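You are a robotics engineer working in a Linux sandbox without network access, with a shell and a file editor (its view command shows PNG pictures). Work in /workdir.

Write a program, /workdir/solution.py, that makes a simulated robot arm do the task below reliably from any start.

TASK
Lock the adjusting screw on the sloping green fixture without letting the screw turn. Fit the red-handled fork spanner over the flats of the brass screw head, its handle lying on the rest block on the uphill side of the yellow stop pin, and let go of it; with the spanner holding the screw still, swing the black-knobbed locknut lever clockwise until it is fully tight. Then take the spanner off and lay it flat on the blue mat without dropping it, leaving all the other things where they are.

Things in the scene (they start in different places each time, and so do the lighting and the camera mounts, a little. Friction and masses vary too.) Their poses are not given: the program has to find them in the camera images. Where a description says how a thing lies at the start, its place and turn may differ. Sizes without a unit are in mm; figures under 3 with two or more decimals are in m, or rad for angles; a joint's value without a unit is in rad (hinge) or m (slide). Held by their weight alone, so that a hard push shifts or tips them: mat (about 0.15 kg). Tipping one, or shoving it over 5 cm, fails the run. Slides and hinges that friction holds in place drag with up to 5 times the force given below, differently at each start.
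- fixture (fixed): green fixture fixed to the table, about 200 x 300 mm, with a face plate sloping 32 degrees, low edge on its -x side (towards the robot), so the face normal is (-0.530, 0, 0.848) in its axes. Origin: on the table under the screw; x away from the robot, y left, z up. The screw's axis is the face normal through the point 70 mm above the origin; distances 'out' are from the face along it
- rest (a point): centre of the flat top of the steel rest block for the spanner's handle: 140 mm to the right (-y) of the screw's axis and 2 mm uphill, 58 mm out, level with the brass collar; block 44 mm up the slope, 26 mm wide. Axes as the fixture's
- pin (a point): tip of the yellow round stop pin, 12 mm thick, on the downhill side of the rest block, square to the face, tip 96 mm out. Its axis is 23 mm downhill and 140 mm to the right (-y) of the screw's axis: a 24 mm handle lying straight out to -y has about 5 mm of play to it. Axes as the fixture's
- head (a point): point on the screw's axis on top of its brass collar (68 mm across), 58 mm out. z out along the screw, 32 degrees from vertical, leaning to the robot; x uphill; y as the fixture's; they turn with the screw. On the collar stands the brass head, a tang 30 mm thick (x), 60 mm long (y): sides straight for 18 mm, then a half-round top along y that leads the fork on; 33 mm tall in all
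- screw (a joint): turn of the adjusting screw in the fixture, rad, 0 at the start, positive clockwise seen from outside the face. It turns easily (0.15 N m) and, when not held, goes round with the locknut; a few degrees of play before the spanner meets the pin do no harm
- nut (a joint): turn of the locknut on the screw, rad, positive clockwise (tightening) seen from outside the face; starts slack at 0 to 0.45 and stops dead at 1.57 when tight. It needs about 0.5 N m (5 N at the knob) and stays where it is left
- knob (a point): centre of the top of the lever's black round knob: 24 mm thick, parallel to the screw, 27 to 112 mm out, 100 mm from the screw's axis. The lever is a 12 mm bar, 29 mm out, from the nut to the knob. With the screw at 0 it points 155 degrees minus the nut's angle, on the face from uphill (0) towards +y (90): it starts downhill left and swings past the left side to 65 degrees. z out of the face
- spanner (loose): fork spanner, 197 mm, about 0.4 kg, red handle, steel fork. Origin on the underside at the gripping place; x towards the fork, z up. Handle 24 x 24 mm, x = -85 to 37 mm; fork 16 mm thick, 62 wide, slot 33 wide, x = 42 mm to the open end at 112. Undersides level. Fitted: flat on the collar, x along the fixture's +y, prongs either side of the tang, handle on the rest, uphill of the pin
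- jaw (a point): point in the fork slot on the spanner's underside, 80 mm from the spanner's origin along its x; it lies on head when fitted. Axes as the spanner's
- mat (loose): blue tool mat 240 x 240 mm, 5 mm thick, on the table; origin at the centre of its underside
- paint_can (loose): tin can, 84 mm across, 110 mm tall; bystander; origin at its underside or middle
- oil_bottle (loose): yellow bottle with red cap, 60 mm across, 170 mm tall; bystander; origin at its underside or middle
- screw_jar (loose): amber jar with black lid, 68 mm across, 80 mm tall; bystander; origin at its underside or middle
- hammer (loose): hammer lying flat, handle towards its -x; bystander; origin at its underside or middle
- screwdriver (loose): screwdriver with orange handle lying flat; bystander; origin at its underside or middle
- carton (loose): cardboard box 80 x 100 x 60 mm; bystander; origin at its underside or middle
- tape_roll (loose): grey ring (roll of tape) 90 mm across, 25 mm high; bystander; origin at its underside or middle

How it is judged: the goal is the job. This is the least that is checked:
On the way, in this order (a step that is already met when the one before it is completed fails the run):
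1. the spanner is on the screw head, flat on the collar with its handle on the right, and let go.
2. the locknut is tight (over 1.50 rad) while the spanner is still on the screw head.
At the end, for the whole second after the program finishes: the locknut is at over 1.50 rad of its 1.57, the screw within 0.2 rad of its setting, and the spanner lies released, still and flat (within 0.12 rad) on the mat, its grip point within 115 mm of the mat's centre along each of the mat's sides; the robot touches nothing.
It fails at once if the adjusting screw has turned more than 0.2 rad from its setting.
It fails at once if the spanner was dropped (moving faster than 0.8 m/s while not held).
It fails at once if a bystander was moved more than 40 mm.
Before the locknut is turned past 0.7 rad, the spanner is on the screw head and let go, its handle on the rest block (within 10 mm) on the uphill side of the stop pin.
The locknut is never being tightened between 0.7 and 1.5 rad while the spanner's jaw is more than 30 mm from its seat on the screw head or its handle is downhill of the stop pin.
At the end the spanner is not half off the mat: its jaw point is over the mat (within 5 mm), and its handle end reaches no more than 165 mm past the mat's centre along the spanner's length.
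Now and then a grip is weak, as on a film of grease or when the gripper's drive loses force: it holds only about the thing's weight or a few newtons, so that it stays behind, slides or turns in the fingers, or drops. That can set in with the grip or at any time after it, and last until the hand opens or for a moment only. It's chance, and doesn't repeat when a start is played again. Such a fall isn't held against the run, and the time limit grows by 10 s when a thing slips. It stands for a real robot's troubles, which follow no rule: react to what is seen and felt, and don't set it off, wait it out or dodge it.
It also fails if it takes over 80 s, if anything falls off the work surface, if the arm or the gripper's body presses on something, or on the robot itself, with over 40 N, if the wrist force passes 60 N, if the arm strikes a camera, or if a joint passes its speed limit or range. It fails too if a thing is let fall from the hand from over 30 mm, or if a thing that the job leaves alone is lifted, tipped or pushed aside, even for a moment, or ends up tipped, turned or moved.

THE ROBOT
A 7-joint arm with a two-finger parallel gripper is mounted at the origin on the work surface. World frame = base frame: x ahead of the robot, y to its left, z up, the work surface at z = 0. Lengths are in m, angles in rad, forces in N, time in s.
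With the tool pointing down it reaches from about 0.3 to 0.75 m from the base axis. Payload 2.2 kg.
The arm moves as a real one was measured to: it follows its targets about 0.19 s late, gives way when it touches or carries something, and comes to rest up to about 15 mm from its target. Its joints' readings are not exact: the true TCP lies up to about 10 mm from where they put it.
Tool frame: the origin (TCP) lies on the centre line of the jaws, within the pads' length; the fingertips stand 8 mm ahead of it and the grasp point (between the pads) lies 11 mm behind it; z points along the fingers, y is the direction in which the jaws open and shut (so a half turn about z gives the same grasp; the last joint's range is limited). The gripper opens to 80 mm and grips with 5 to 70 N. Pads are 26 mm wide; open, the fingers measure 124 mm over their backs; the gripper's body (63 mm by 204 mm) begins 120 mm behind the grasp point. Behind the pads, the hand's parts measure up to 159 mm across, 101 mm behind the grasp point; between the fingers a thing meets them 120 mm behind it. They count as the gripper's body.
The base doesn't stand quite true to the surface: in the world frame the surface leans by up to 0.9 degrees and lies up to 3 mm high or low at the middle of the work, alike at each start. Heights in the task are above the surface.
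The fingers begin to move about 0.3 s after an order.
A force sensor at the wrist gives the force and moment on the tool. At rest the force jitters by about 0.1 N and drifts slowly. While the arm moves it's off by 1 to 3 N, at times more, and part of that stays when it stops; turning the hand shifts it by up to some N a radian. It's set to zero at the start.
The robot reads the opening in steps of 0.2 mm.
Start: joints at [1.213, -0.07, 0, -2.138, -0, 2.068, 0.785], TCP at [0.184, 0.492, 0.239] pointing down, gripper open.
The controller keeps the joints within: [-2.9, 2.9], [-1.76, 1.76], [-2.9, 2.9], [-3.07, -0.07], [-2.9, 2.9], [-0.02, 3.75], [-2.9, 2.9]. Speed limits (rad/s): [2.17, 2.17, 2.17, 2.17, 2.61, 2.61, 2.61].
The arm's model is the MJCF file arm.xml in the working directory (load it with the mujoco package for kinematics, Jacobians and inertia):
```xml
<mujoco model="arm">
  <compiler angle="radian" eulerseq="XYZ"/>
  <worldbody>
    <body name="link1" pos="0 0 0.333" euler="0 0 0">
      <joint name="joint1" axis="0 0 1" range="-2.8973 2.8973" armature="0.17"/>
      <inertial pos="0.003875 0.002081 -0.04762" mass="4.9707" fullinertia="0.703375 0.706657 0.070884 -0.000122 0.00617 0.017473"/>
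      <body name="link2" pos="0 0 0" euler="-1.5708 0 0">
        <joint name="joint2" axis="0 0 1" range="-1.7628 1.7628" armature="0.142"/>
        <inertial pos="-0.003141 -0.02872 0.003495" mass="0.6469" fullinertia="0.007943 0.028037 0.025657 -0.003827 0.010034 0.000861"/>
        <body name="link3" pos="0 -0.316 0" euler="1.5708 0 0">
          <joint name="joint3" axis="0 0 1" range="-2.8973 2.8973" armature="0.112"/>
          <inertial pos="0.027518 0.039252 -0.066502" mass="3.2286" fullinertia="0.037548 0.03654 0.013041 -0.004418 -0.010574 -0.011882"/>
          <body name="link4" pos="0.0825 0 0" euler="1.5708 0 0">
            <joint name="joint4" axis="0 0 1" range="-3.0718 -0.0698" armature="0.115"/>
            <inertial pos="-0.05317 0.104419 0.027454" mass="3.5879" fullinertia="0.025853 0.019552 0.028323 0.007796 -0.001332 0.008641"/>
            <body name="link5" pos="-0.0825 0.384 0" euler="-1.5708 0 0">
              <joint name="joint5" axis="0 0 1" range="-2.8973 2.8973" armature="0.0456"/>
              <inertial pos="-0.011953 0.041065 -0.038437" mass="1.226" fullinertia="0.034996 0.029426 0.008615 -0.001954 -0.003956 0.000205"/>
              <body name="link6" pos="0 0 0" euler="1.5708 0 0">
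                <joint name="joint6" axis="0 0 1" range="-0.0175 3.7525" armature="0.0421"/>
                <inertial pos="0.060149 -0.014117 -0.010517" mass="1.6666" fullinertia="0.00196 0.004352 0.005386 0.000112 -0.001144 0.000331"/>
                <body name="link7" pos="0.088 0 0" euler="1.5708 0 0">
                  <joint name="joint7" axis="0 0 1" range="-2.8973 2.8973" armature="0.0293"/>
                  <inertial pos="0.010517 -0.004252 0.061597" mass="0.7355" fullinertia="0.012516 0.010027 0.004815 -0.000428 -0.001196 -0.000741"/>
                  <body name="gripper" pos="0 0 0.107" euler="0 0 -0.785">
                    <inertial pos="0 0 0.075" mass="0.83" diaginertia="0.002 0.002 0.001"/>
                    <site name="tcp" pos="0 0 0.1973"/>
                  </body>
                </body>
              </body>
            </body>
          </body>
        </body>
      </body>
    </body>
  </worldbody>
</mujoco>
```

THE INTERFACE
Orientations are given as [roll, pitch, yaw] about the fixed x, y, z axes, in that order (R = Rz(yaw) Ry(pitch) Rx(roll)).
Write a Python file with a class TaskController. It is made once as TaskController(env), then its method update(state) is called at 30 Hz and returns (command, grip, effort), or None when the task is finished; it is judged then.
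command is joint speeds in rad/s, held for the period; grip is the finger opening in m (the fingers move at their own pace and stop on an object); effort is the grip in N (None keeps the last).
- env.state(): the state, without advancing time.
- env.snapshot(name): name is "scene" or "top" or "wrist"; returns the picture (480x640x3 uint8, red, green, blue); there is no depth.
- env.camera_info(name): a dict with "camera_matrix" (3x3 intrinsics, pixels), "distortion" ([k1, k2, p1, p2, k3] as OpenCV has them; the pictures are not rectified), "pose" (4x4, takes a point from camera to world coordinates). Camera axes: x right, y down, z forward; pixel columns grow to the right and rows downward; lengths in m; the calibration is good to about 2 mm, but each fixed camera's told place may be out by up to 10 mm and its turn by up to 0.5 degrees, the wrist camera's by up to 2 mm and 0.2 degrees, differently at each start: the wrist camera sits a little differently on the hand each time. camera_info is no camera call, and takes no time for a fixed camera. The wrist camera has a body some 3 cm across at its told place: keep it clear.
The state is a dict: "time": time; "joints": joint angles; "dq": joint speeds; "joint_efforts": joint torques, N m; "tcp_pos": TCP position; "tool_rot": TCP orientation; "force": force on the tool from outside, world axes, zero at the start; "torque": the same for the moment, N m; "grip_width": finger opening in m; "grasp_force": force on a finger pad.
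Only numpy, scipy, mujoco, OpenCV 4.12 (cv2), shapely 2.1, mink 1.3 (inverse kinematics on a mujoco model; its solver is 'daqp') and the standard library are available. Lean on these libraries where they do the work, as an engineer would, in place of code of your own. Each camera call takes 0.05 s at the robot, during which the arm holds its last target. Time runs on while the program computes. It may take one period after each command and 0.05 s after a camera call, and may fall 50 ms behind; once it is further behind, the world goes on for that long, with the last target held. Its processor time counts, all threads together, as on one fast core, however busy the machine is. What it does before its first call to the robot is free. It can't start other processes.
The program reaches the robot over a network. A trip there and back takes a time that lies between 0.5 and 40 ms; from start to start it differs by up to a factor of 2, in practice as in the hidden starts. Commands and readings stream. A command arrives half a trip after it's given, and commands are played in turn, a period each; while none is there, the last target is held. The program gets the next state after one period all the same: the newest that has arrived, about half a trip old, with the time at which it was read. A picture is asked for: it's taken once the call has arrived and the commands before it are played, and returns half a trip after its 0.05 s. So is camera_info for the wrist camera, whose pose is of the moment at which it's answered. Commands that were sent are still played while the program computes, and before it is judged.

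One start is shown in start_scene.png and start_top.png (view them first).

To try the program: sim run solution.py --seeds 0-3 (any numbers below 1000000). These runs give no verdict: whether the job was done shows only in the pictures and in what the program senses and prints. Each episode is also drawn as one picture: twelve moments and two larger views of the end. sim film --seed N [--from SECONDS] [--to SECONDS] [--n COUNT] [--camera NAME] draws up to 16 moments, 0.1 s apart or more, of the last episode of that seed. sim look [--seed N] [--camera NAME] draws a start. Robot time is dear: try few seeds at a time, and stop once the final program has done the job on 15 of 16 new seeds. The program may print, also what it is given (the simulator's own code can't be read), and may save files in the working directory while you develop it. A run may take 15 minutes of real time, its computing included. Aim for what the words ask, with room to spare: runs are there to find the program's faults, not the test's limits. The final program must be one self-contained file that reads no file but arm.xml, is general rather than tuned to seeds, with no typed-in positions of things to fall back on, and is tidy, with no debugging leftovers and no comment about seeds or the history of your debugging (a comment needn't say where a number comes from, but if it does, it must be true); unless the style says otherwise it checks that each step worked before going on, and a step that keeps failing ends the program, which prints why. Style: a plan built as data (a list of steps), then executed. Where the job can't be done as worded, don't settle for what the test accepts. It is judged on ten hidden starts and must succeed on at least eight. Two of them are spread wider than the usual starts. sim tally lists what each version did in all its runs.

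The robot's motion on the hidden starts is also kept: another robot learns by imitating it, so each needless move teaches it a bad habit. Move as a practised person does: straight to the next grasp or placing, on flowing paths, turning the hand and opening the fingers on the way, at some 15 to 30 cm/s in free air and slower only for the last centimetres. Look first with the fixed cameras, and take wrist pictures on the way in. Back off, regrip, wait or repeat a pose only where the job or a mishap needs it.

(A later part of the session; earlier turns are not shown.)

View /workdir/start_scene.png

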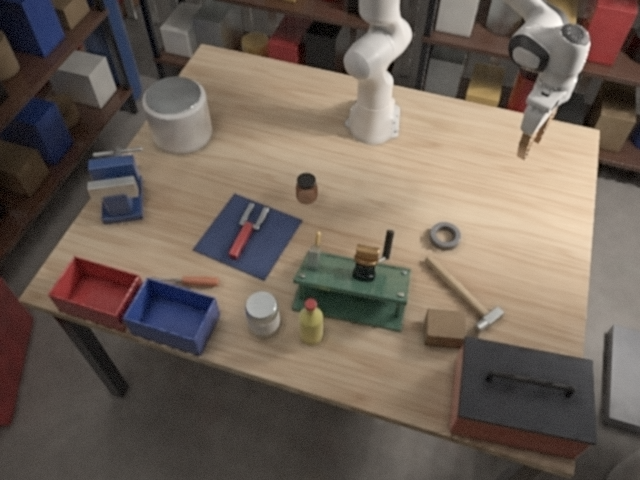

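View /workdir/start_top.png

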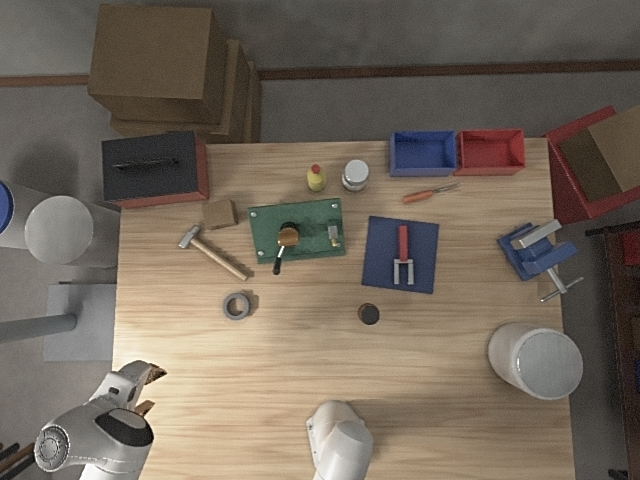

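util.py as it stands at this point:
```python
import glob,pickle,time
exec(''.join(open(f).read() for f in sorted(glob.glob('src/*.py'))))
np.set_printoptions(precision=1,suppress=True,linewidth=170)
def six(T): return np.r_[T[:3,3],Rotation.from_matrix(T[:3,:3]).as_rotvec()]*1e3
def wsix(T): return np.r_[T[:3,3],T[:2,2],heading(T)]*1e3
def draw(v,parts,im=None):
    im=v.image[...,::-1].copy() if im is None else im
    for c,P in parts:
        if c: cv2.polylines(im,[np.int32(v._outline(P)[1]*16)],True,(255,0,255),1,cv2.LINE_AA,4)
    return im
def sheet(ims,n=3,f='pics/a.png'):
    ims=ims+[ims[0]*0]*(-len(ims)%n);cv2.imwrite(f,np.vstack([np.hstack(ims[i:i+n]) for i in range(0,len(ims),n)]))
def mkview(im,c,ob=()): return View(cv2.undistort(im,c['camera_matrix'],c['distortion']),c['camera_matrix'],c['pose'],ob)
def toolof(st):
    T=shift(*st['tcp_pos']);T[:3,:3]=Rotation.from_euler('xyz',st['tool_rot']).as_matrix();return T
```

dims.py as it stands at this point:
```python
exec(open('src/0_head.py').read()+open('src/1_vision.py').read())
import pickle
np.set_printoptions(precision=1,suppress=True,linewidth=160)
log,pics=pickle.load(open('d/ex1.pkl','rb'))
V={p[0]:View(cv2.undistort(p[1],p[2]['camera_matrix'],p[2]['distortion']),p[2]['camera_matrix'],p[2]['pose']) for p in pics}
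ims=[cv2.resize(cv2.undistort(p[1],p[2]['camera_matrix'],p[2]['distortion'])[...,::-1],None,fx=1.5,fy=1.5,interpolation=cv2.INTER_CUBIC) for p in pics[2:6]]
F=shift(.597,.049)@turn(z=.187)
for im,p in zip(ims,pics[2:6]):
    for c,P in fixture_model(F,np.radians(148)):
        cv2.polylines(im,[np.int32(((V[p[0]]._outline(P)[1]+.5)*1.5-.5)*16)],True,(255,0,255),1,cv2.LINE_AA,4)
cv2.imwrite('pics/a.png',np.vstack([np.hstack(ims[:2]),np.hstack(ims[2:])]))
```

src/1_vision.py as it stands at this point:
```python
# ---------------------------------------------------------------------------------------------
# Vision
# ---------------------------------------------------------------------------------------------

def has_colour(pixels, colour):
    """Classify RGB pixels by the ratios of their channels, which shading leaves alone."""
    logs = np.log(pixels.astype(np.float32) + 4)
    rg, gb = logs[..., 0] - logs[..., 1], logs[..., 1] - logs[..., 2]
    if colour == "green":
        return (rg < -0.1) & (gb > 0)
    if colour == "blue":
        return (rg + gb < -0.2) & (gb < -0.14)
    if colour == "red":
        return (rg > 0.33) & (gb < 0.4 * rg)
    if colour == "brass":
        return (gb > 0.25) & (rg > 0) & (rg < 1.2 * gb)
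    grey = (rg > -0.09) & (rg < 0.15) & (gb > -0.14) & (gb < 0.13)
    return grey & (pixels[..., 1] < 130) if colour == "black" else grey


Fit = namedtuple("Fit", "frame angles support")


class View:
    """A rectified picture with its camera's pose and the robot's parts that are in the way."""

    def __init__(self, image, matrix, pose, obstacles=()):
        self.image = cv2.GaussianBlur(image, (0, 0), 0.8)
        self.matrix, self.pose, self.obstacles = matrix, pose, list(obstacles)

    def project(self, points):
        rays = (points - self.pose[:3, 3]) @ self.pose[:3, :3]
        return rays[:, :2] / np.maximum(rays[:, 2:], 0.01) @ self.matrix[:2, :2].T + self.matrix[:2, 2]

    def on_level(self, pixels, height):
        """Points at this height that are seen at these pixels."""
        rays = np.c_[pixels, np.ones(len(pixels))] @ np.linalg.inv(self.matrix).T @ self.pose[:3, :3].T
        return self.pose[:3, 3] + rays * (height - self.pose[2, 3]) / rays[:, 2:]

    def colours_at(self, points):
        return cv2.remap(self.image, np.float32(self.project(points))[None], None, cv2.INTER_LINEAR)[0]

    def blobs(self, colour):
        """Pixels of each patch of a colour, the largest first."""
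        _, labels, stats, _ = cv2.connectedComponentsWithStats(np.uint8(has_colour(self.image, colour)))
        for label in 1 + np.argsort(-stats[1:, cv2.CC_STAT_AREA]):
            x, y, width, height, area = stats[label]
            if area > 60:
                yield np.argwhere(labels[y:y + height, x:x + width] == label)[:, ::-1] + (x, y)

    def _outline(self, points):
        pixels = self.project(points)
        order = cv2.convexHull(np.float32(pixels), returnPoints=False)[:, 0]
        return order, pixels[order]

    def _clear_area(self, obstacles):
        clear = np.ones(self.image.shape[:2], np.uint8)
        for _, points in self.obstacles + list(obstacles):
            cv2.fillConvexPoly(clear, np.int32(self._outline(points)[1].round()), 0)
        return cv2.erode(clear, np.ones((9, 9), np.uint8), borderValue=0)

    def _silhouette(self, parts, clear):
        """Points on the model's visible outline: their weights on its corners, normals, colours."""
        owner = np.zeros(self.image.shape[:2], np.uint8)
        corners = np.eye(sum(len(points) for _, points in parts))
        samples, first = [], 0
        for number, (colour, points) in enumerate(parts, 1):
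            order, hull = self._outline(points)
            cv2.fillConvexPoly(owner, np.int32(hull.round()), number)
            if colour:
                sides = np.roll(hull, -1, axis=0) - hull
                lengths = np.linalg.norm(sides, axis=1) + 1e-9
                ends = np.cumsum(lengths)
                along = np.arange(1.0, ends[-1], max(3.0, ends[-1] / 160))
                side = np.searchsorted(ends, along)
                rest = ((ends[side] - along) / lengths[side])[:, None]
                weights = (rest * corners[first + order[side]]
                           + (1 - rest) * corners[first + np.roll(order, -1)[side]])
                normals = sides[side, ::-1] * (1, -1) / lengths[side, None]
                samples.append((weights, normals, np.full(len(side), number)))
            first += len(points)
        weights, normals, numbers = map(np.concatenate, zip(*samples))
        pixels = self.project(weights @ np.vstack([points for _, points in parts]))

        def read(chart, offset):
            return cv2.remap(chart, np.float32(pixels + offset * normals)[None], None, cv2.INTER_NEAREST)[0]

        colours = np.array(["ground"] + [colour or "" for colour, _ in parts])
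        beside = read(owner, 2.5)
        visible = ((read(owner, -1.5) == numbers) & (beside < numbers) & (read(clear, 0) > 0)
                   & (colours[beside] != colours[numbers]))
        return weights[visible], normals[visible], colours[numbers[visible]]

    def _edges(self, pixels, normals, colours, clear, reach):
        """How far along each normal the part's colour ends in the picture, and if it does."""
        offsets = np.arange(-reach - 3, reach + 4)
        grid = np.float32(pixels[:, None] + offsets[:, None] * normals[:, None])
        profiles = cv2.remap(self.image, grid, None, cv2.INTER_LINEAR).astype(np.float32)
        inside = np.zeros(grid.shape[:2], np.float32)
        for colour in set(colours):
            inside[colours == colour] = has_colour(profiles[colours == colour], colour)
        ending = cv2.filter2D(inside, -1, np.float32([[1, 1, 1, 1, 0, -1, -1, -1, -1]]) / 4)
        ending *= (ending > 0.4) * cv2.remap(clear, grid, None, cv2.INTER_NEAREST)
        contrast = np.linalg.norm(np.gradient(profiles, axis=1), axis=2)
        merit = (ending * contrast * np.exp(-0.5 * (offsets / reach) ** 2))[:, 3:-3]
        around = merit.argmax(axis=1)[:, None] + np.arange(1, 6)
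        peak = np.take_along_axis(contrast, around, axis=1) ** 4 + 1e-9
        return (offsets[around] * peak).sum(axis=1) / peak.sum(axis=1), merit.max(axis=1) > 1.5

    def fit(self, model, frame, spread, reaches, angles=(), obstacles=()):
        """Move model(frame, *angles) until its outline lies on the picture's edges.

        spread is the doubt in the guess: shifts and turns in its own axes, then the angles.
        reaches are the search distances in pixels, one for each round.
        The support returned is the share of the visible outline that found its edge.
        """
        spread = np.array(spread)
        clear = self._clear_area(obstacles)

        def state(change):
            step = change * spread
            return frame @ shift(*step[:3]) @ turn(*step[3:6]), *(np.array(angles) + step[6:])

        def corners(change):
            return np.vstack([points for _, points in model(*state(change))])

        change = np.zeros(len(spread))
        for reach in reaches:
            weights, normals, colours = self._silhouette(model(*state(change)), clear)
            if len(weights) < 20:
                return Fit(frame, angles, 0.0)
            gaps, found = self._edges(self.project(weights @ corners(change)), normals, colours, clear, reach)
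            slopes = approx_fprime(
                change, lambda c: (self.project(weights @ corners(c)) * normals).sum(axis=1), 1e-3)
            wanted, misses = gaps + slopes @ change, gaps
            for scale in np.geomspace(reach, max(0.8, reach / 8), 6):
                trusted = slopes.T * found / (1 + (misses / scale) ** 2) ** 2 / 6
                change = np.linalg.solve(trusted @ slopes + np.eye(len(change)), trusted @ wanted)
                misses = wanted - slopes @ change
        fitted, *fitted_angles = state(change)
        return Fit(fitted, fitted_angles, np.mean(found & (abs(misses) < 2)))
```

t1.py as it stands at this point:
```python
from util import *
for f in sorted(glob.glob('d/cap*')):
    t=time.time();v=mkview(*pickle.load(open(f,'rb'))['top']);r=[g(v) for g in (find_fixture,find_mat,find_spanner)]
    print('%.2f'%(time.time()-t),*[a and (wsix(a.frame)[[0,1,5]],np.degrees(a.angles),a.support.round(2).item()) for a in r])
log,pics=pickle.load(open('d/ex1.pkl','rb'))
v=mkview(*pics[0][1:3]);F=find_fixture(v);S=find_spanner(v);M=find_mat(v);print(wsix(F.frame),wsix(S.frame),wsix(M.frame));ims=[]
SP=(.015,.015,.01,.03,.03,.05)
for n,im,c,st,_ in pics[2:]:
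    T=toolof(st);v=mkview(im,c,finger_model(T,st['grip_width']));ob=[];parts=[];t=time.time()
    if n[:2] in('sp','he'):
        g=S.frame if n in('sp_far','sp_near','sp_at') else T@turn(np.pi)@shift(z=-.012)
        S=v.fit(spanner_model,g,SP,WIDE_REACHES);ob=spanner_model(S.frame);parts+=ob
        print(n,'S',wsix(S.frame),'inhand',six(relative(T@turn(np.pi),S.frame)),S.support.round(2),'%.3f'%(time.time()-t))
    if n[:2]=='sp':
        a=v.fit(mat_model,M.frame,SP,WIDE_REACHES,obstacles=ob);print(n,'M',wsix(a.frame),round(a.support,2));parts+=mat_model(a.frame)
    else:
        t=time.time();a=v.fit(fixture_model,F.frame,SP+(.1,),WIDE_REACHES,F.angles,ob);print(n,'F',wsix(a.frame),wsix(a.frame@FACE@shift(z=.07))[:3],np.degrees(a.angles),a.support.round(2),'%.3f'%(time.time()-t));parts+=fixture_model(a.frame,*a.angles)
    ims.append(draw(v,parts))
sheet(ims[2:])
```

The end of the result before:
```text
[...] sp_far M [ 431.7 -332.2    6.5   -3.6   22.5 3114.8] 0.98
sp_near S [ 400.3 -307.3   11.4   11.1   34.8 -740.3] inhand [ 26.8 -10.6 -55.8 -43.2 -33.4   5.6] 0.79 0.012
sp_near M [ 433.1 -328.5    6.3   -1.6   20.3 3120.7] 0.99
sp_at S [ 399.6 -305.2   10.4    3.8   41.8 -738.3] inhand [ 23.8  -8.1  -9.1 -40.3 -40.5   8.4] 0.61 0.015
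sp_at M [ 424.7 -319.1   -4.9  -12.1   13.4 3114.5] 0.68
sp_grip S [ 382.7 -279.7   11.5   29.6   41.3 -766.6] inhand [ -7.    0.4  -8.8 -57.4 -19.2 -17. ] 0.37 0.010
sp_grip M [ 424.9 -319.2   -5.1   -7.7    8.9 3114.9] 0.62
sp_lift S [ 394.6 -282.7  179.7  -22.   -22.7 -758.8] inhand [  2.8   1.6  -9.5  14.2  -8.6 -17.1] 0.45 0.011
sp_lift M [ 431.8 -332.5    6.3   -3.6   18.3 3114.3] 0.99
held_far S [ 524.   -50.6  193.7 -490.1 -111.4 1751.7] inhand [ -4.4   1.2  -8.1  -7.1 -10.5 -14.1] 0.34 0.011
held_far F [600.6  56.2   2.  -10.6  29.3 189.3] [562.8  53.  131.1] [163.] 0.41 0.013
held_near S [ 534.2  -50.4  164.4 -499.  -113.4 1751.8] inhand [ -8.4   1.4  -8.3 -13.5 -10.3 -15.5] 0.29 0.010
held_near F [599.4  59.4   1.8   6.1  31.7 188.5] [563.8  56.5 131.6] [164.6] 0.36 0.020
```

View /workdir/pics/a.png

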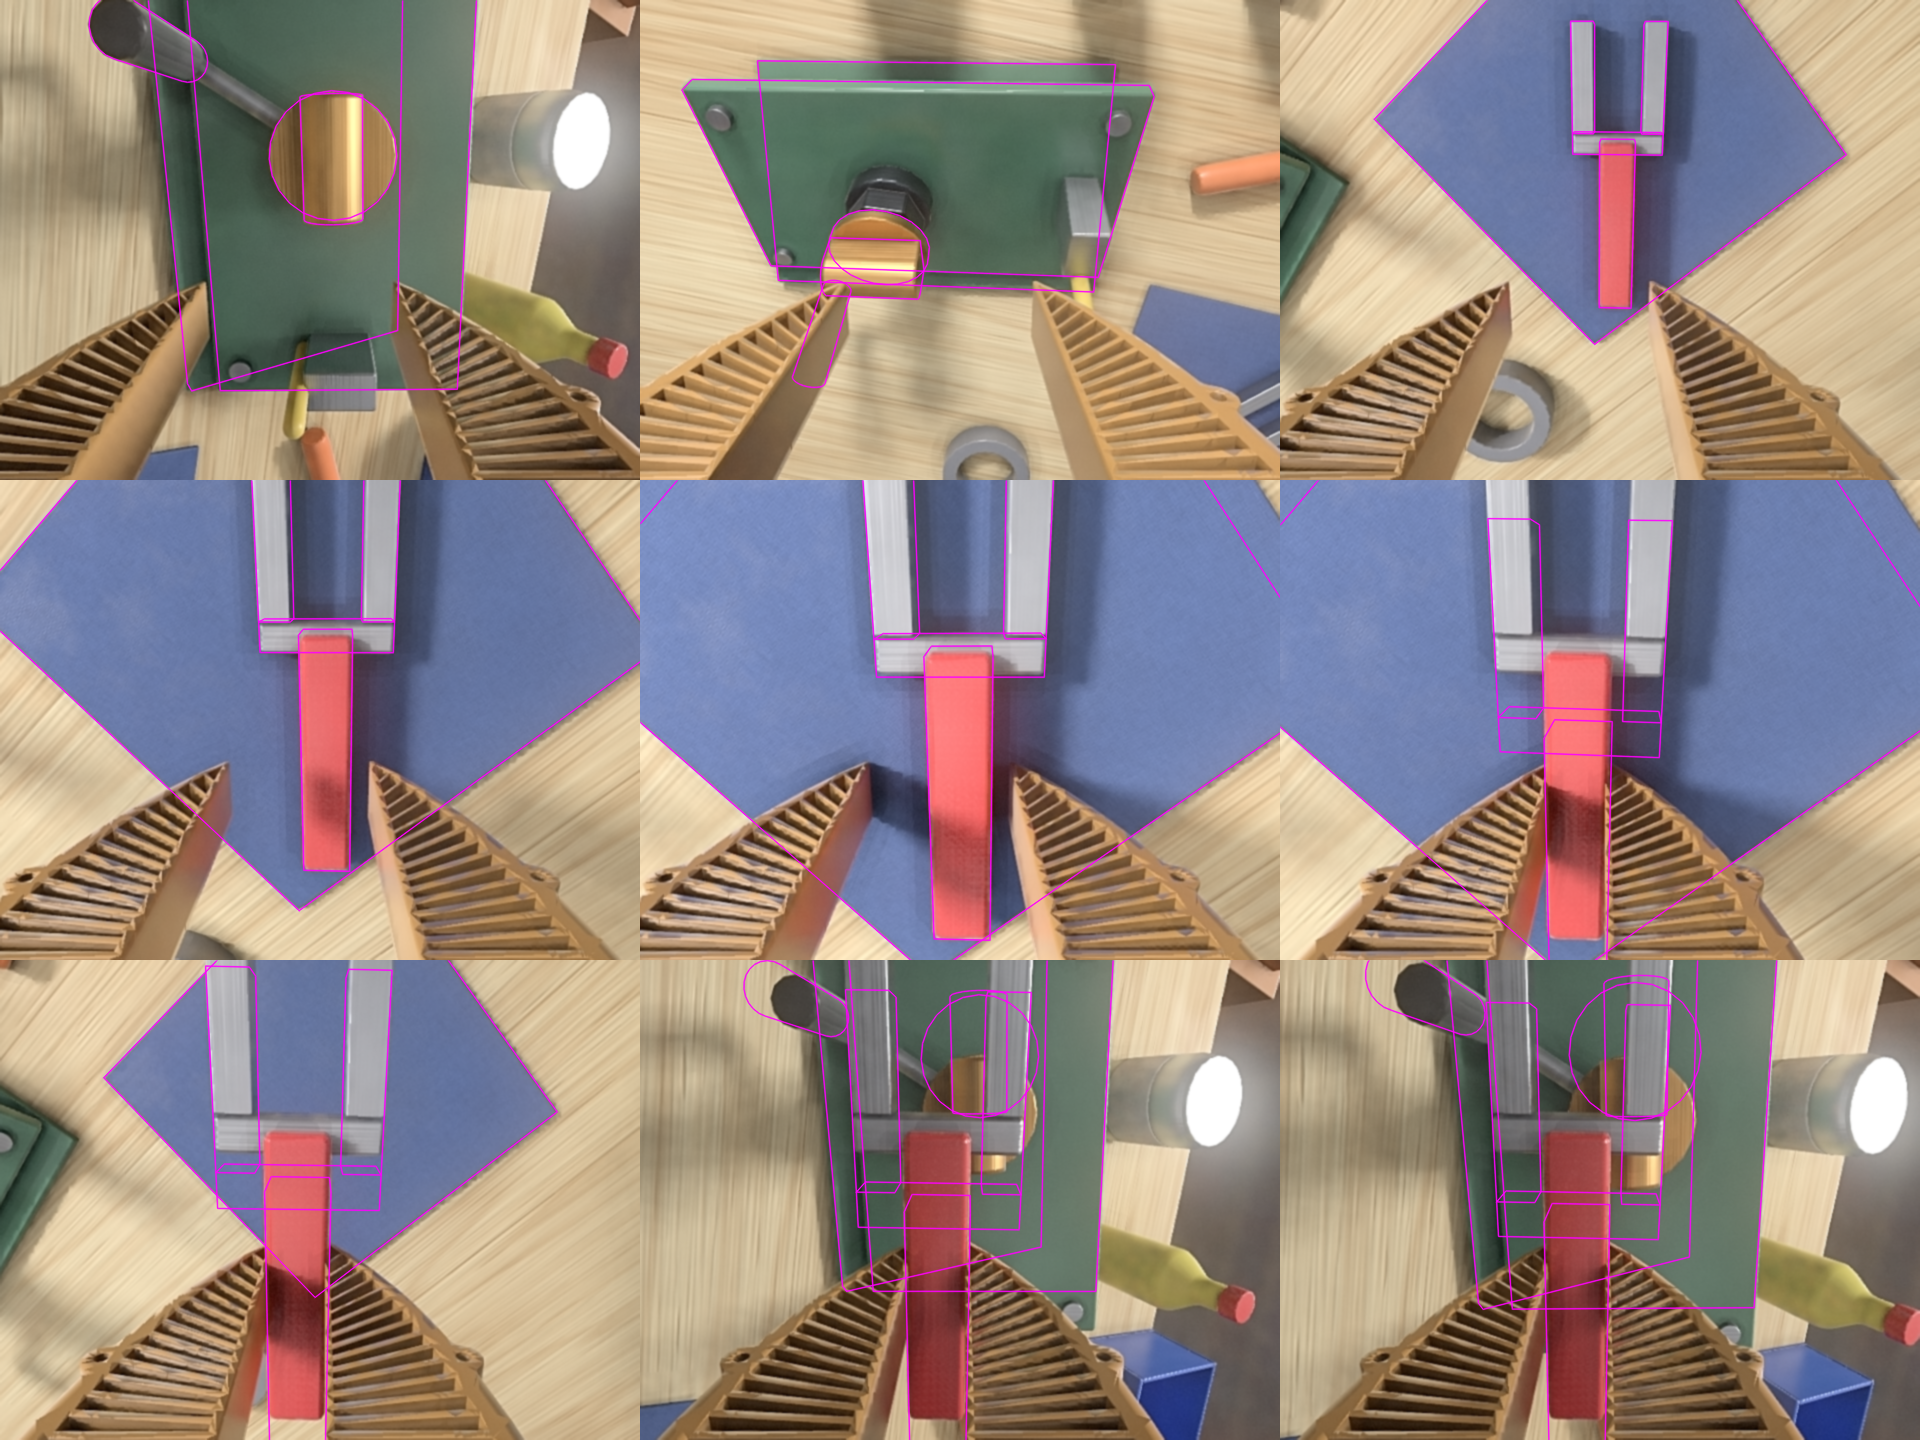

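```bash
cd /workdir; python - <<'E'
s=open('src/1_vision.py').read()
s=s.replace('''    def fit(self, model''','''    def align(self, parts, obstacles=()):
        """The shift across the line of sight that best lays the parts' colours on the picture's."""
        step, margin = 4, 28
        small = self.image[::step, ::step]
        clear = self._clear_area(obstacles)[::step, ::step]
        owner = np.zeros(np.add(clear.shape, 2 * margin), np.uint8)
        for number, (_, points) in enumerate(parts, 1):
            cv2.fillConvexPoly(owner, np.int32(np.round(self._outline(points)[1] / step + margin)), number)
        colours = np.array([""] + [colour or "" for colour, _ in parts])
        mismatch = sum(cv2.matchTemplate(np.float32(colours == colour)[owner],
                                         np.float32(clear * (0.5 - has_colour(small, colour))), cv2.TM_CCORR)
                       for colour in set(colours) - {""})
        offsets = margin - np.indices(mismatch.shape).reshape(2, -1)[::-1].T
        offset = offsets[np.argmin(mismatch.ravel() + 0.03 * (offsets ** 2).sum(axis=1))]
        middle = np.mean([points.mean(axis=0) for _, points in parts], axis=0)
        depth = (middle - self.pose[:3, 3]) @ self.pose[:3, 2]
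        return shift(*self.pose[:3, :2] @ offset * step * depth / self.matrix[0, 0])

    def fit(self, model''')
open('src/1_vision.py','w').write(s)
s=open('t1.py').read()
s=s.replace("S=v.fit(spanner_model,g,SP,WIDE_REACHES)","S=v.fit(spanner_model,v.align(spanner_model(g))@g,SP,WIDE_REACHES[1:])").replace("v.fit(fixture_model,F.frame,SP+(.1,),WIDE_REACHES,","v.fit(fixture_model,v.align(fixture_model(F.frame,*F.angles),ob)@F.frame,SP+(.1,),WIDE_REACHES[1:],").replace("sorted(glob.glob('d/cap*'))","[]")
s+='''
n,im,c,st,_=pics[6];v=mkview(im,c,finger_model(toolof(st),st['grip_width']))
def mod(f,a,b,c_,d,e): return placed(f,[("steel", box((42, 112), (16.5, 31), (0, 16))),("steel", box((42, 112), (-31, -16.5), (0, 16))),("steel", box((a, b), (-31, 31), (0, 16))),("red", box((c_, d), (-e, e), (0, 24)))])
for k in (6,7,8):
  n,im,c,st,_=pics[k];v=mkview(im,c,finger_model(toolof(st),st['grip_width']))
  r=v.fit(mod,shift(.4,-.307,.011)@turn(z=-.745),SP+(2,.5,.5,3,1),(12,8,5,4),[28,42,-85,35,12]);print(np.array(r.angles),r.support,wsix(r.frame))
'''
open('t1.py','w').write(s)
E
OPENBLAS_NUM_THREADS=1 python t1.py
cat > src/3_arm.py <<'E'
# ---------------------------------------------------------------------------------------------
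# Motion
# ---------------------------------------------------------------------------------------------

class Arm:
    """Carries the hand along a route of waypoints, making up for the joints' friction and sag.

    The hand frame is the tool frame turned over about x, so that its z points back up the fingers.
    A lead point runs along the route at a steady speed; the reference is a moving average of it,
    which rounds off corners, starts and stops, and lets the route be changed at any time.
    """

    OVER = turn(x=np.pi)
    SPEED_LIMITS = np.array([2.17] * 4 + [2.61] * 3)
    LAG = np.array([0.225, 0.26, 0.24, 0.27, 0.215, 0.23, 0.235])
    STICTION = np.array([0.008, 0.015, 0.009, 0.019, 0.027, 0.021, 0.025])
    STIFFNESS = np.array([90.0, 75.0, 75.0, 45.0, 38.0, 32.0, 15.0])
    SMOOTHING = np.hanning(15)[1:-1] / np.hanning(15).sum()
    TURN_RATES = np.array([0.8, 0.8, 1.6, 0.8])

    def __init__(self, state):
        self.model = mujoco.MjModel.from_xml_path("arm.xml")
        self.range = self.model.jnt_range.T + [[0.02], [-0.02]]
        self.reference = mink.Configuration(self.model, state["joints"])
        self.probe = mink.Configuration(self.model)
        self.tool_task = mink.FrameTask("tcp", "site", position_cost=1.0, orientation_cost=0.3)
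        self.posture_task = mink.PostureTask(self.model, 0.004 * np.array([0, 0, 1, 0, 1, 0, 0]), gain=0.3)
        self.limits = [mink.ConfigurationLimit(self.model, gain=0.4, min_distance_from_limits=0.05),
                       mink.VelocityLimit(self.model, {f"joint{n}": 0.8 * limit
                                                       for n, limit in enumerate(self.SPEED_LIMITS, 1)})]
        self.target = np.array(state["joints"])
        self.friction = np.zeros(7)
        self.sag = np.zeros(7)
        self.adapting = True
        self.sent = deque([(state["time"], self.target, self.target)], maxlen=14)
        self.readings = deque(maxlen=8)
        self.sense(state)
        self.route = deque()
        self.point = self.goal = self._coordinates(self.hand, heading(self.hand))
        self.trail = deque([self.point] * len(self.SMOOTHING), maxlen=len(self.SMOOTHING))

    def sense(self, state):
        self.state = state
        self.readings.append((state["time"], np.array(state["joints"])))
        self.hand = self.tool_at(state["joints"]) @ self.OVER

    def tool_at(self, joints):
        self.probe.update(joints)
        return self.probe.get_transform_frame_to_world("tcp", "site").as_matrix()

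    def tool_when(self, time):
        times, joints = zip(*self.readings)
        return self.tool_at(np.array([np.interp(time, times, angles) for angles in np.transpose(joints)]))

    @staticmethod
    def _coordinates(hand, last_yaw):
        """Position, lean (2), yaw and elbow swing for a hand frame.

        The yaw is unwrapped to suit the last joint's range; the elbow swings out where that ends.
        """
        lean = np.cross(UP, hand[:3, 2]) / np.sinc(tilt(hand) / np.pi)
        yaw = heading(turn(*-lean) @ hand)
        middle = np.arctan2(hand[1, 3], hand[0, 3]) + np.pi / 4
        near = last_yaw if abs(wrap(yaw - last_yaw)) < 0.2 else middle
        yaw = near + wrap(yaw - near)
        swing = np.sign(yaw - middle) * np.clip(2.2 * (abs(yaw - middle) - 2.7), 0, 1.1)
        return np.r_[hand[:3, 3], lean[:2], yaw, swing]

    def follow(self, *waypoints):
        """Replace the route. A waypoint is (hand frame, speed on the way to it)."""
        self.route.clear()
        for hand, speed in waypoints:
            self.goal = self._coordinates(hand, self.goal[5])
            self.route.append((self.goal, speed))

    def stop(self):
        """Give up the route and stay where the hand is now."""
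        self.route.clear()
        self.point = self.goal = np.r_[self._coordinates(self.hand, self.point[5])[:6], self.trail[0][6]]
        self.trail.extend([self.point] * len(self.trail))

    @property
    def route_done(self):
        return not self.route and np.array_equal(self.trail[0], self.point)

    def _advance(self):
        time_left = PERIOD
        while self.route and time_left > 0:
            goal, speed = self.route[0]
            gap = goal - self.point
            duration = max(np.linalg.norm(gap[:3]) / speed, *abs(gap[3:]) / self.TURN_RATES)
            self.point = self.route.popleft()[0] if duration <= time_left else self.point + gap * time_left / duration
            time_left -= duration
        self.trail.append(self.point)
        point = self.SMOOTHING @ self.trail
        tool = shift(*point[:3]) @ turn(*point[3:5]) @ turn(z=point[5]) @ self.OVER
        self.tool_task.set_target(mink.SE3.from_matrix(tool))
        self.posture_task.set_target(point[6] * np.array([0, 0, 1, 0, -0.7, 0, 0]))
        speeds = mink.solve_ik(self.reference, [self.tool_task, self.posture_task], PERIOD, "daqp",
                               damping=1e-5, limits=self.limits)
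        self.reference.integrate_inplace(speeds, PERIOD)
        return speeds

    def command(self):
        """Joint speeds for this period."""
        speeds = self._advance()
        now, joints = self.state["time"], self.state["joints"]
        times, *series = map(np.array, zip(*self.sent))
        expected, asked = (np.array([np.interp(now - lag, times, angles) for lag, angles in zip(self.LAG, past.T)])
                           for past in series)
        drive = (speeds + 4 * (expected - joints) * self.adapting) * PERIOD / 0.002
        self.friction = np.clip(self.friction + np.clip(drive, -0.35, 0.35), -1, 1)
        if self.adapting:
            self.sag += 0.25 * (asked - joints - self.sag) / (1 + (self.state["dq"] / 0.3) ** 2 + (speeds / 0.3) ** 2)
        wanted = np.clip(self.reference.q + self.sag + self.friction * self.STICTION, *self.range)
        command = np.clip((wanted - self.target) / PERIOD, -0.85 * self.SPEED_LIMITS, 0.85 * self.SPEED_LIMITS)
        self.target = self.target + command * PERIOD
        self.sent.append((now, self.reference.q, self.target - self.friction * self.STICTION))
        return command

    def push(self, force):
        """Add this much to the force with which the hand presses on what it touches."""
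        self.probe.update(self.state["joints"])
        jacobian = (self.hand @ self.OVER)[:3, :3] @ self.probe.get_frame_jacobian("tcp", "site")[:3]
        self.sag += jacobian.T @ force / self.STIFFNESS


E
cat > mock.py <<'E'
from util import *
class Plant:
    def __init__(s,fs=1):
        s.m=mujoco.MjModel.from_xml_path('arm.xml');s.m.opt.gravity[:]=0;s.m.opt.timestep=1/600;s.m.opt.noslip_iterations=3
        s.m.dof_frictionloss[:]=fs*np.array([.75,1.03,.65,.94,1.09,.68,.4]);s.d=mujoco.MjData(s.m);s.d.qpos[:]=[1.213,-.07,0,-2.138,0,2.068,.785];s.t=s.d.qpos.copy();s.buf=deque([s.t]*52,maxlen=52);mujoco.mj_forward(s.m,s.d);s.f=np.zeros(3)
    def state(s): return dict(time=s.d.time,joints=s.d.qpos.copy(),dq=s.d.qvel.copy())
    def step(s,v):
        J=np.zeros((6,7))
        for i in range(20):
            s.t=s.t+v/600;s.buf.append(s.t);e=s.buf[0]-s.d.qpos;mujoco.mj_jacSite(s.m,s.d,J[:3],J[3:],0)
            s.d.qfrc_applied[:]=np.array([73,48,50,30.4,33.4,26.3,13.4])*e-np.array([9,9.3,7,6.3,3.9,2.7,1.67])*s.d.qvel+J.T@(np.repeat([150,3],3)*(J@e)-np.repeat([15,.6],3)*(J@s.d.qvel))+[.3,.73,.1,-.28,0,0,0]+J[:3].T@s.f
            mujoco.mj_step(s.m,s.d)
def trial(F,S,show,fs=1):
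    p=Plant(fs);a=Arm(p.state());Q=[];V=[];out=[]
    def go(*w):
        a.follow(*w);n=0;L=[]
        while n<30:
            p.step(a.command());a.sense(p.state());n+=a.route_done;Q.append(p.d.qpos.copy());V.append(abs(p.d.qvel)/a.SPEED_LIMITS);L.append((p.d.time,n,six(relative(w[-1][0],a.hand))))
        if show:
            for l in L[-46::5]: print('%.2f'%l[0],*l[1:])
            print()
        out.append(np.linalg.norm(L[-22][2][:3]))
    go((S@shift(z=.16),.3),(S@shift(z=.04),.15),(S@shift(z=.013),.07));p.f[2]=-4
    seat=F@FACE@shift(0,-.08,.071)@turn(z=np.pi/2)
    go((S@shift(z=.19),.25),(seat@shift(z=.11),.28),(seat@shift(z=.045),.12));go((seat,.05));p.f[2]=0
    K=lambda t:F@FACE@turn(z=t)@shift(.1,0,.085)@turn(y=-.35)
    go((seat@shift(z=.07),.2),(K(2.65)@shift(z=.06),.25),(K(2.65),.1));go(*[(K(t),.07) for t in np.linspace(2.65,1.05,20)])
    Q=np.array(Q);print(wsix(F)[[0,1,5]],wsix(S)[[0,1,5]],'err',np.array(out),'v',np.max(V,0)*100,'margin',np.minimum(Q.min(0)-p.m.jnt_range[:,0],p.m.jnt_range[:,1]-Q.max(0))[[3,5,6]]*100)
trial(shift(.6,.05)@turn(z=.18),shift(.4,-.3)@turn(z=-.75),1)
r=np.random.default_rng(0)
for i in range(14):
    x,y=r.uniform(.33,.65),r.uniform(-.45,-.15)
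    trial(shift(r.uniform(.49,.72),r.uniform(-.02,.25))@turn(z=r.uniform(-.35,.35)),shift(x,y)@turn(z=np.arctan2(y,x)+.785+np.pi+r.uniform(-.2,.2)),0,r.uniform(.8,1.25))
E
OPENBLAS_NUM_THREADS=1 python mock.py
```

```text
[588.4  46.   -0.3  -0.    0.  181.3] [ 391.1 -287.4    5.     0.     0.  -758.9] [ 422.2 -307.5   -0.2    0.    -0.  3107.7]
above F [608.6  20.5   3.9  -9.3  28.7 180. ] [570.9  17.6 133. ] [146.6] 0.83 0.014
far F [607.6  23.4   3.4 -14.6  35.9 182.7] [569.2  21.3 132.4] [146.7] 0.82 0.013
near F [606.2  24.    2.8 -14.3  36.7 183.4] [567.9  21.9 131.8] [146.5] 0.79 0.014
above2 F [606.7  21.4   2.8 -12.   39.6 182.6] [568.6  19.8 131.9] [146.3] 0.9 0.013
sp_far S [ 399.4 -310.    10.3    1.5   18.7 -747.7] inhand [  25.6  -18.1 -164.9  -30.3  -37.    -6.1] 0.88 0.009
sp_far M [ 431.7 -332.2    6.5   -3.6   22.5 3114.8] 0.98
sp_near S [ 400.2 -307.3   11.3   11.3   36.2 -740.2] inhand [ 26.7 -10.7 -55.9 -44.3 -34.2   5.6] 0.79 0.010
sp_near M [ 433.1 -328.5    6.3   -1.6   20.3 3120.7] 0.99
sp_at S [ 399.6 -305.3   10.5    3.9   40.8 -738.3] inhand [ 23.9  -8.1  -9.1 -39.6 -39.7   8.4] 0.6 0.010
sp_at M [ 424.7 -319.1   -4.9  -12.1   13.4 3114.5] 0.68
sp_grip S [ 404.9 -299.5    9.8  -27.6   13.6 -774.7] inhand [ 22.8   1.1 -10.1   2.3 -41.7 -24.4] 0.66 0.009
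sp_grip M [ 424.9 -319.2   -5.1   -7.7    8.9 3114.9] 0.62
sp_lift S [ 409.5 -297.6  179.    -4.3   19.7 -757.3] inhand [ 23.9   0.7 -10.  -28.9 -24.6 -15.6] 0.69 0.009
sp_lift M [ 431.8 -332.5    6.5   -3.6   19.1 3114.8] 0.99
held_far S [ 519.2  -22.2  192.9 -476.7 -128.  1757.4] inhand [ 24.3   1.3  -9.4   4.6 -29.2 -18. ] 0.65 0.009
held_far F [607.   24.1   2.3 -12.3  36.3 185.7] [568.9  22.  131.4] [146.8] 0.8 0.013
held_near S [ 528.7  -18.1  163.8 -481.7 -129.3 1758.9] inhand [ 24.4   1.3  -9.4   2.7 -29.  -17.8] 0.59 0.009
held_near F [605.6  26.4   3.5 -11.6  23.  195.7] [567.7  22.1 132.6] [145.7] 0.76 0.013
[ 28.5  41.9 -84.9  34.7  12.2] 0.9212827988338192 [ 399.3 -310.    10.5   -1.6   21.8 -747.3]
[ 29.2  41.9 -84.9  34.9  12.2] 0.784503631961259 [ 399.9 -306.5   10.5   -5.5   26.1 -742.2]
[ 29.9  41.8 -84.9  34.6  12.1] 0.728538283062645 [ 399.7 -304.9   10.3   -8.9   27.1 -740.4]
3.83 0 [-7.6  8.3 38.4 -1.4 24.7 16.2]
4.00 0 [-5.1  6.2 21.4 -2.9 16.1 15.8]
4.17 0 [-1.7 -2.5 10.1 -3.5  7.8 -1.4]
4.33 0 [  0.4  -8.3   2.6  -3.5   2.3 -13.7]
4.50 5 [  1.8  -4.5   0.7  -0.4  -3.6 -10.5]
4.67 10 [ 1.9  7.2  1.1  3.3 -7.7 10. ]
4.83 15 [-0.6 11.3  0.4  3.3 -1.8 18.3]
5.00 20 [-3.5  2.1 -1.2 -0.1  8.1  2.3]
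5.17 25 [ -1.4  -9.9  -1.   -2.4   4.7 -18.7]
5.33 30 [  8.3  -9.8   3.    0.2 -20.4 -17.7]

8.03 0 [ -0.2   6.3  61.5  11.2  -6.8 -81.3]
8.20 0 [  4.   -4.6  50.9 -25.6  -3.6 -13.2]
8.37 0 [  1.6  -8.2  34.8 -36.3  -3.6  -0.8]
8.53 0 [ -0.3  -5.6  16.  -24.9  -2.9   0.8]
8.70 5 [ 1.5 -0.6  2.6 -3.3 -2.3  8.6]
8.87 10 [ 4.1  2.5 -3.8  8.  -2.1 12.5]
9.03 15 [ 2.5  0.7 -3.6  4.7  1.   8.6]
9.20 20 [-1.1 -5.6 -0.2 -6.8  4.2  2.3]
9.37 25 [-0.4 -1.2 -0.4  2.8 -5.7 -4.7]
9.53 30 [-0.6  6.1 -2.  13.3 -7.  -7.8]

10.33 0 [ 6.3  4.3 27.7  1.9 -8.7  0.2]
10.50 0 [ 3.4  4.3 17.9  4.8 -5.5 -2.1]
10.67 0 [-3.7 -0.4 10.9 -2.9  3.  -8.5]
10.83 0 [ -6.6  -1.3   4.   -3.4   4.3 -12.9]
11.00 5 [ -5.4   4.3  -2.1   7.3   0.7 -14.7]
11.17 10 [ -3.7  10.1  -5.7  17.4  -1.5 -12.1]
11.33 15 [-2.7  5.3 -3.2  7.9  4.8 -5.8]
11.50 20 [ 0.4 -1.   0.7 -3.4  3.8  1.6]
11.67 25 [ 5.2 -3.1  1.2 -5.1 -2.9  7.8]
11.83 30 [ 3.3 -1.9  0.9 -3.  -3.2  2.3]

13.37 0 [ -3.5  -2.6  57.7  -5.4  30.1 -35.7]
13.53 0 [ -7.3  -8.7  49.  -11.7  30.4  10.1]
13.70 0 [ -8.9  -6.9  32.5 -12.4  26.   16.2]
13.87 0 [-6.2 -1.2 13.  -4.8 15.6  8.5]
14.03 5 [-0.3  4.2 -0.8  4.9 -1.6 -0.1]
14.20 10 [  3.6   5.5  -5.9   7.6 -12.   -5. ]
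14.37 15 [-0.9  1.5 -3.1  2.6 -2.6 -3.5]
14.53 20 [-4.4 -3.1  1.4 -3.6  6.7  1.9]
14.70 25 [  4.7  -1.3  -2.   -1.  -14.    1.9]
14.87 30 [  6.2   2.1  -3.    1.9 -14.8  -2.6]

17.03 0 [ -8.8  37.3   2.9 125.8   1.7 331.4]
17.20 0 [ -4.3  27.3   1.3  87.    1.4 223.9]
17.37 0 [ -2.5  16.2   0.5  47.8   1.6 115.1]
17.53 0 [-2.5  6.5  0.2 16.3  0.9 27. ]
17.70 5 [ -2.9   1.8  -0.3   2.8   0.3 -12.8]
17.87 10 [ -1.9   0.1  -0.6  -0.7  -0.1 -17.3]
18.03 15 [ 2.1 -2.6 -0.7 -4.6 -3.  -7.4]
18.20 20 [ 3.6 -2.9 -0.8 -4.8 -2.5  2.4]
18.37 25 [-0.7  2.4 -1.2  3.   3.4  1.5]
18.53 30 [-3.   5.1 -1.3  6.7  6.4 -1.8]

[600.  50. 180.] [ 400. -300. -750.] err [ 5.5  5.4 12.2  8.7  2.4] v [44.3 33.2 25.5 31.7 52.9 27.8 57.3] margin [23.  68.7 49.4]
[499.4 -15.5 219.3] [  533.8  -369.1 -2796.4] err [15.7  2.   4.2  8.5 14.2] v [65.1 38.8 56.  42.  22.3 27.6 62.1] margin [ 9.8 48.6 13.6]
[ 705.1  200.3 -348.1] [  563.4  -286.9 -2684.6] err [ 8.9  8.7  3.6 11.9 13.3] v [34.2 37.9 44.3 38.2 32.8 20.6 79.1] margin [43.1 51.8 12. ]
[ 688.5  126.2 -140.2] [  563.5  -397.3 -3001.6] err [ 6.2  9.6 14.2 10.9 21.9] v [76.6 47.4 62.7 49.4 46.2 32.2 81. ] margin [38.3 34.2 11.8]
[638.9 146.2 -81.4] [  369.8  -248.8 -2750. ] err [11.4  6.   3.4 16.  23.1] v [81.2 64.6 82.8 32.4 77.3 37.3 78.7] margin [20.1 29.   5. ]
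[ 648.3   85.  -255.4] [  549.4  -254.9 -2702.4] err [ 7.6  8.7  3.1 15.7  0.8] v [46.3 38.8 31.7 34.3 48.8 19.3 79.7] margin [40.9 32.3  7.7]
[694.6 232.2 -99.5] [  429.3  -304.2 -2944.6] err [ 6.7 11.1 11.8 15.6  6.1] v [81.  35.3 75.3 30.7 44.8 23.3 78.6] margin [27.  44.4  4.4]
[ 580.1  220.4 -191. ] [  520.2  -348.6 -2897.8] err [ 6.8  9.7  7.2 11.   0.7] v [38.6 45.6 39.  39.8 45.3 19.9 78.2] margin [32.2 35.3  9.8]
[ 545.1  216.7 -309. ] [  596.4  -213.9 -2766.4] err [10.4 13.6  3.7  4.3  3.3] v [72.5 51.7 44.1 47.4 57.6 28.1 82.5] margin [26.1 64.9  9.9]
[543.   -6.  -66.8] [  474.1  -211.1 -2896.1] err [12.5  1.5  2.9 13.5  9.9] v [78.2 57.8 81.1 36.1 61.6 45.7 82.2] margin [21.  21.8  4.2]
[644.6  33.9 309.5] [  515.7  -360.4 -3020.5] err [10.7  3.3  4.3 13.   1.4] v [80.3 44.2 54.6 40.2 56.6 26.1 59.7] margin [34.5 79.7  7.9]
[591.3 237.7  -0.1] [  531.3  -171.9 -2699.3] err [12.2 15.6  8.3 15.6  1.2] v [75.9 69.3 71.8 41.1 78.3 31.6 82.3] margin [34.6 29.9  5.2]
[595.8 184.6  -1.8] [  648.4  -165.3 -2594.5] err [ 7.8  5.7  4.1 15.7  8.8] v [74.4 45.6 80.2 41.2 68.4 23.1 73.4] margin [30.4 52.8 13. ]
[ 653.6  231.7 -269.5] [  462.7  -229.7 -2725.7] err [7.9 6.4 5.7 6.8 1.9] v [80.4 33.5 81.2 28.9 52.3 27.1 80. ] margin [33.3 48.   4.9]
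[688.6 244.9 320. ] [  639.7  -445.6 -3105.5] err [ 7.4  8.7  3.  17.1  6. ] v [46.  46.2 31.4 72.9 49.6 29.  64.1] margin [43.7 47.5  7.9]
```

```bash
cd /workdir; cat > tune.py <<'E'
exec(open('mock.py').read().split('def trial')[0])
from multiprocessing import Pool
def refs(F,S):
    p=Plant();a=Arm(p.state());R=[]
    def go(f,*w):
        a.follow(*w);n=0
        while n<28:
            v=a._advance();n+=a.route_done;T=a.tool_at(a.reference.q);R.append((a.reference.q,v,f,a.probe.get_frame_jacobian('tcp','site'),np.linalg.norm(T[:3,3]-w[-1][0][:3,3])))
    seat=F@FACE@shift(0,-.08,.071)@turn(z=np.pi/2);K=lambda t:F@FACE@turn(z=t)@shift(.1,0,.085)@turn(y=-.35)
    go(0,(S@shift(z=.16),.3),(S@shift(.01,.01,z=.05),.15),(S@shift(.01,.01,z=.013),.07))
    go(-4,(S@shift(z=.19),.25),(seat@shift(z=.11),.28),(seat@shift(.003,.003,z=.045),.12));go(-4,(seat@shift(z=.04),.05),(seat,.05))
    go(0,(seat@shift(z=.07),.2),(K(2.65)@shift(z=.06),.25),(K(2.65),.1));return R
RR=[refs(shift(.6,.05)@turn(z=.18),shift(.4,-.3)@turn(z=-.75)),refs(shift(.66,.2)@turn(z=-.2),shift(.56,-.3)@turn(z=2.5))]
def sim(P,R,fs,dl,show=False):
    c,al,sc,db,v0,v1,kp,kd,de,vs=P
    p=Plant(fs);p.buf=deque([p.t]*dl,maxlen=dl);tg=p.t.copy();fr=np.zeros(7);sag=np.zeros(7);N=len(R);H=np.zeros((N+12,3,7));H[:12,:2]=tg;k=Arm.LAG*30;k0=k.astype(int);kf=k-k0;j=np.arange(7);cost=0;last=0
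    for i,(q,v,f,J,dist) in enumerate(R):
        p.f[2]=f;ex,asked,ev=(H[i+12-k0,:,j].T*(1-kf)+H[i+11-k0,:,j].T*kf);x=p.d.qpos;dq=p.d.qvel;e=ex-x
        fr=np.clip(fr+np.clip((v+c*(e-np.clip(e,-db,db))/(1+(dq/vs)**2))/30/de,-.35,.35),-1,1)
        sag=sag+al*(asked-x-sag)/(1+(dq/v0)**2+(v/v1)**2)
        u=q+sag+kp*e+kd*(ev-dq);w=u+fr*sc*Arm.STICTION;cmd=(w-tg)*30;tg=w;H[i+12]=q,u,v
        _,_,_,J,dist=R[max(i-7,0)];err=J@e*1e3*[1,1,.6,.08,.08,.08]
        cost+=np.linalg.norm(err)*(1 if dist<.04 else .1)+2*np.sum((cmd-v-last)**2);last=cmd-v
        if show and i%5==0 and dist<.06: print(i,'%.0f'%(dist*1e3),J@e*1e3)
        p.step(cmd)
    return cost/N
def f(P): return np.mean([sim(P,RR[0],1,52),sim(P,RR[1],.85,60),sim(P,RR[1],1.15,46)])
mu=np.log([3,.1,.9,.0007,.3,.3,.15,.01,.002,.02]);sd=np.array([.7,.6,.2,.6,.8,.8,1,1,.6,.8]);r=np.random.default_rng(0)
np.set_printoptions(precision=4)
with Pool(4) as pool:
    for g in range(14):
        X=mu+sd*r.normal(size=(48,10));c=np.array(pool.map(f,np.exp(X)));e=X[np.argsort(c)[:10]];mu=e.mean(0);sd=.6*sd+.45*e.std(0);print(c.min().round(3),np.exp(mu))
np.set_printoptions(precision=1);sim(np.exp(mu),RR[0],1,52,True)
E
time OPENBLAS_NUM_THREADS=1 python tune.py
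```

```text
1.947 [2.0811 0.0925 0.7842 0.0007 0.4069 0.2813 0.1576 0.0095 0.0026 0.0316]
1.742 [1.8774 0.0829 0.6351 0.0008 0.3596 0.3244 0.2512 0.0123 0.0031 0.0351]
1.732 [2.3271 0.0643 0.6153 0.0007 0.425  0.3266 0.3786 0.0218 0.0041 0.051 ]
1.596 [2.3972 0.0639 0.6135 0.0008 0.5925 0.3284 0.4245 0.0212 0.0038 0.0441]
1.628 [2.3447 0.0589 0.5533 0.0012 0.7971 0.418  0.4    0.0208 0.0038 0.0492]
1.579 [2.1964 0.056  0.5217 0.0008 0.8382 0.419  0.3929 0.0271 0.0044 0.0367]
1.55 [2.2632 0.0601 0.5302 0.0009 0.8832 0.4555 0.4171 0.0398 0.0051 0.0448]
1.551 [1.8788 0.0618 0.5222 0.0008 0.7803 0.4921 0.4603 0.0441 0.004  0.0548]
1.563 [2.0593 0.0566 0.521  0.0007 0.6882 0.5299 0.4099 0.037  0.0039 0.0359]
1.539 [2.0166 0.052  0.5018 0.0008 0.7972 0.5309 0.4669 0.0371 0.0039 0.0478]
1.543 [1.6431 0.0501 0.4935 0.0008 0.7049 0.6746 0.4652 0.0396 0.0037 0.0628]
1.53 [2.0779 0.0492 0.4821 0.0005 0.6888 0.6989 0.5077 0.0377 0.0039 0.1193]
1.525 [2.2951 0.0493 0.4864 0.0005 0.6457 0.6673 0.4986 0.0365 0.0043 0.2118]
1.524 [2.2358 0.0514 0.4743 0.0006 0.62   0.6649 0.4997 0.0366 0.0042 0.2006]
115 46 [ 1.8  1.1 -0.4 -2.3 10.9 -1.4]
120 29 [ 1.7  0.6 -1.7 -2.4 10.3 -2.2]
125 17 [ 1.6  0.7 -3.3 -2.5 10.4 -2.3]
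130 6 [ 0.5  0.7 -0.9 -2.9  6.7 -2.6]
135 1 [-0.2  0.1 -0.2 -2.7  3.9 -3.7]
140 0 [-0.1 -0.2 -1.7 -2.4  3.9 -4.1]
145 0 [-0.7  0.1 -1.5 -2.5  1.9 -3.5]
150 0 [-1.1  0.4 -1.4 -2.5  0.6 -2.9]
155 0 [-1.4  0.4 -1.3 -2.5 -0.5 -2.9]
160 0 [-1.4  0.3 -1.2 -2.4 -0.6 -3.1]
165 0 [ 0.8  0.  -2.5 -1.9  3.  -3.2]
245 46 [ -3.7   0.1   6.1   8.5  -6.2 -12.3]
250 26 [-0.7  2.5  8.2 13.3 -4.6 -5.8]
255 8 [ 0.7  4.2  6.7  7.3 -2.5 -5.5]
260 0 [-4.5  2.6  2.3  1.9 -4.1 -0.4]
265 0 [-1.2  1.5 -0.4  0.5  0.5  0.5]
270 0 [ 0.4  0.9  0.3  3.1  3.1 -1.7]
275 0 [-0.1  0.7  0.7  4.4  3.4 -0.6]
280 0 [-0.1  0.7  0.7  4.5  4.1 -0.1]
285 0 [ 0.1  0.8  0.5  3.3  3.5 -0.2]
290 0 [ 0.2  0.6  0.4  2.7  2.9 -0.3]
295 44 [ 0.5 -0.2  0.4  3.   2.5  1.9]
300 39 [-0.4 -0.8  1.7  4.3  0.8  6.4]
305 32 [-2.4 -1.2  2.5  4.5 -1.6  8. ]
310 23 [-3.3 -1.2  1.5  2.5 -2.5  8.1]
315 15 [-3.  -1.   0.6  0.8 -2.9  6.5]
320 7 [-1.5 -1.6  0.5  1.  -4.6  2.1]
325 1 [-0.1 -0.7  0.1 -0.5 -7.4 -5.5]
330 0 [ 0.5  0.4 -1.8 -3.2 -8.9 -7.4]
335 0 [ 0.5  0.1 -2.  -2.4 -7.5 -7.1]
340 0 [ 0.2 -0.4 -1.9 -1.3 -6.6 -6.1]
345 0 [ 0.2 -0.7 -1.8 -0.7 -5.8 -5.6]
350 0 [ 0.5 -1.  -1.7  0.1 -4.2 -5.3]
355 0 [ 2.  -4.2  0.6  7.4  3.7 -3.1]
395 58 [ -0.3  -0.4   0.7   4.6  13.7 -34.5]
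400 42 [-2.9 -1.1  6.5 -0.1  6.5 11.2]
405 25 [-0.6 -0.7  8.5  2.7  7.2 17.1]
410 9 [-1.2  0.8  5.8 -0.6  1.8 15.1]
415 1 [-1.4 -0.8  2.4 -1.8  0.3 12.9]
420 0 [-0.7 -1.3 -0.4 -2.5 -1.6 11.8]
425 0 [ 1.6 -0.5  0.5 -1.2  1.9  6.8]
430 0 [ 2.1 -0.1  0.7 -0.6  2.7  4. ]
435 0 [ 1.8 -0.7  0.6 -0.2  2.5  4.1]

real	1m44.242s
user	6m51.241s
sys	0m0.246s
```

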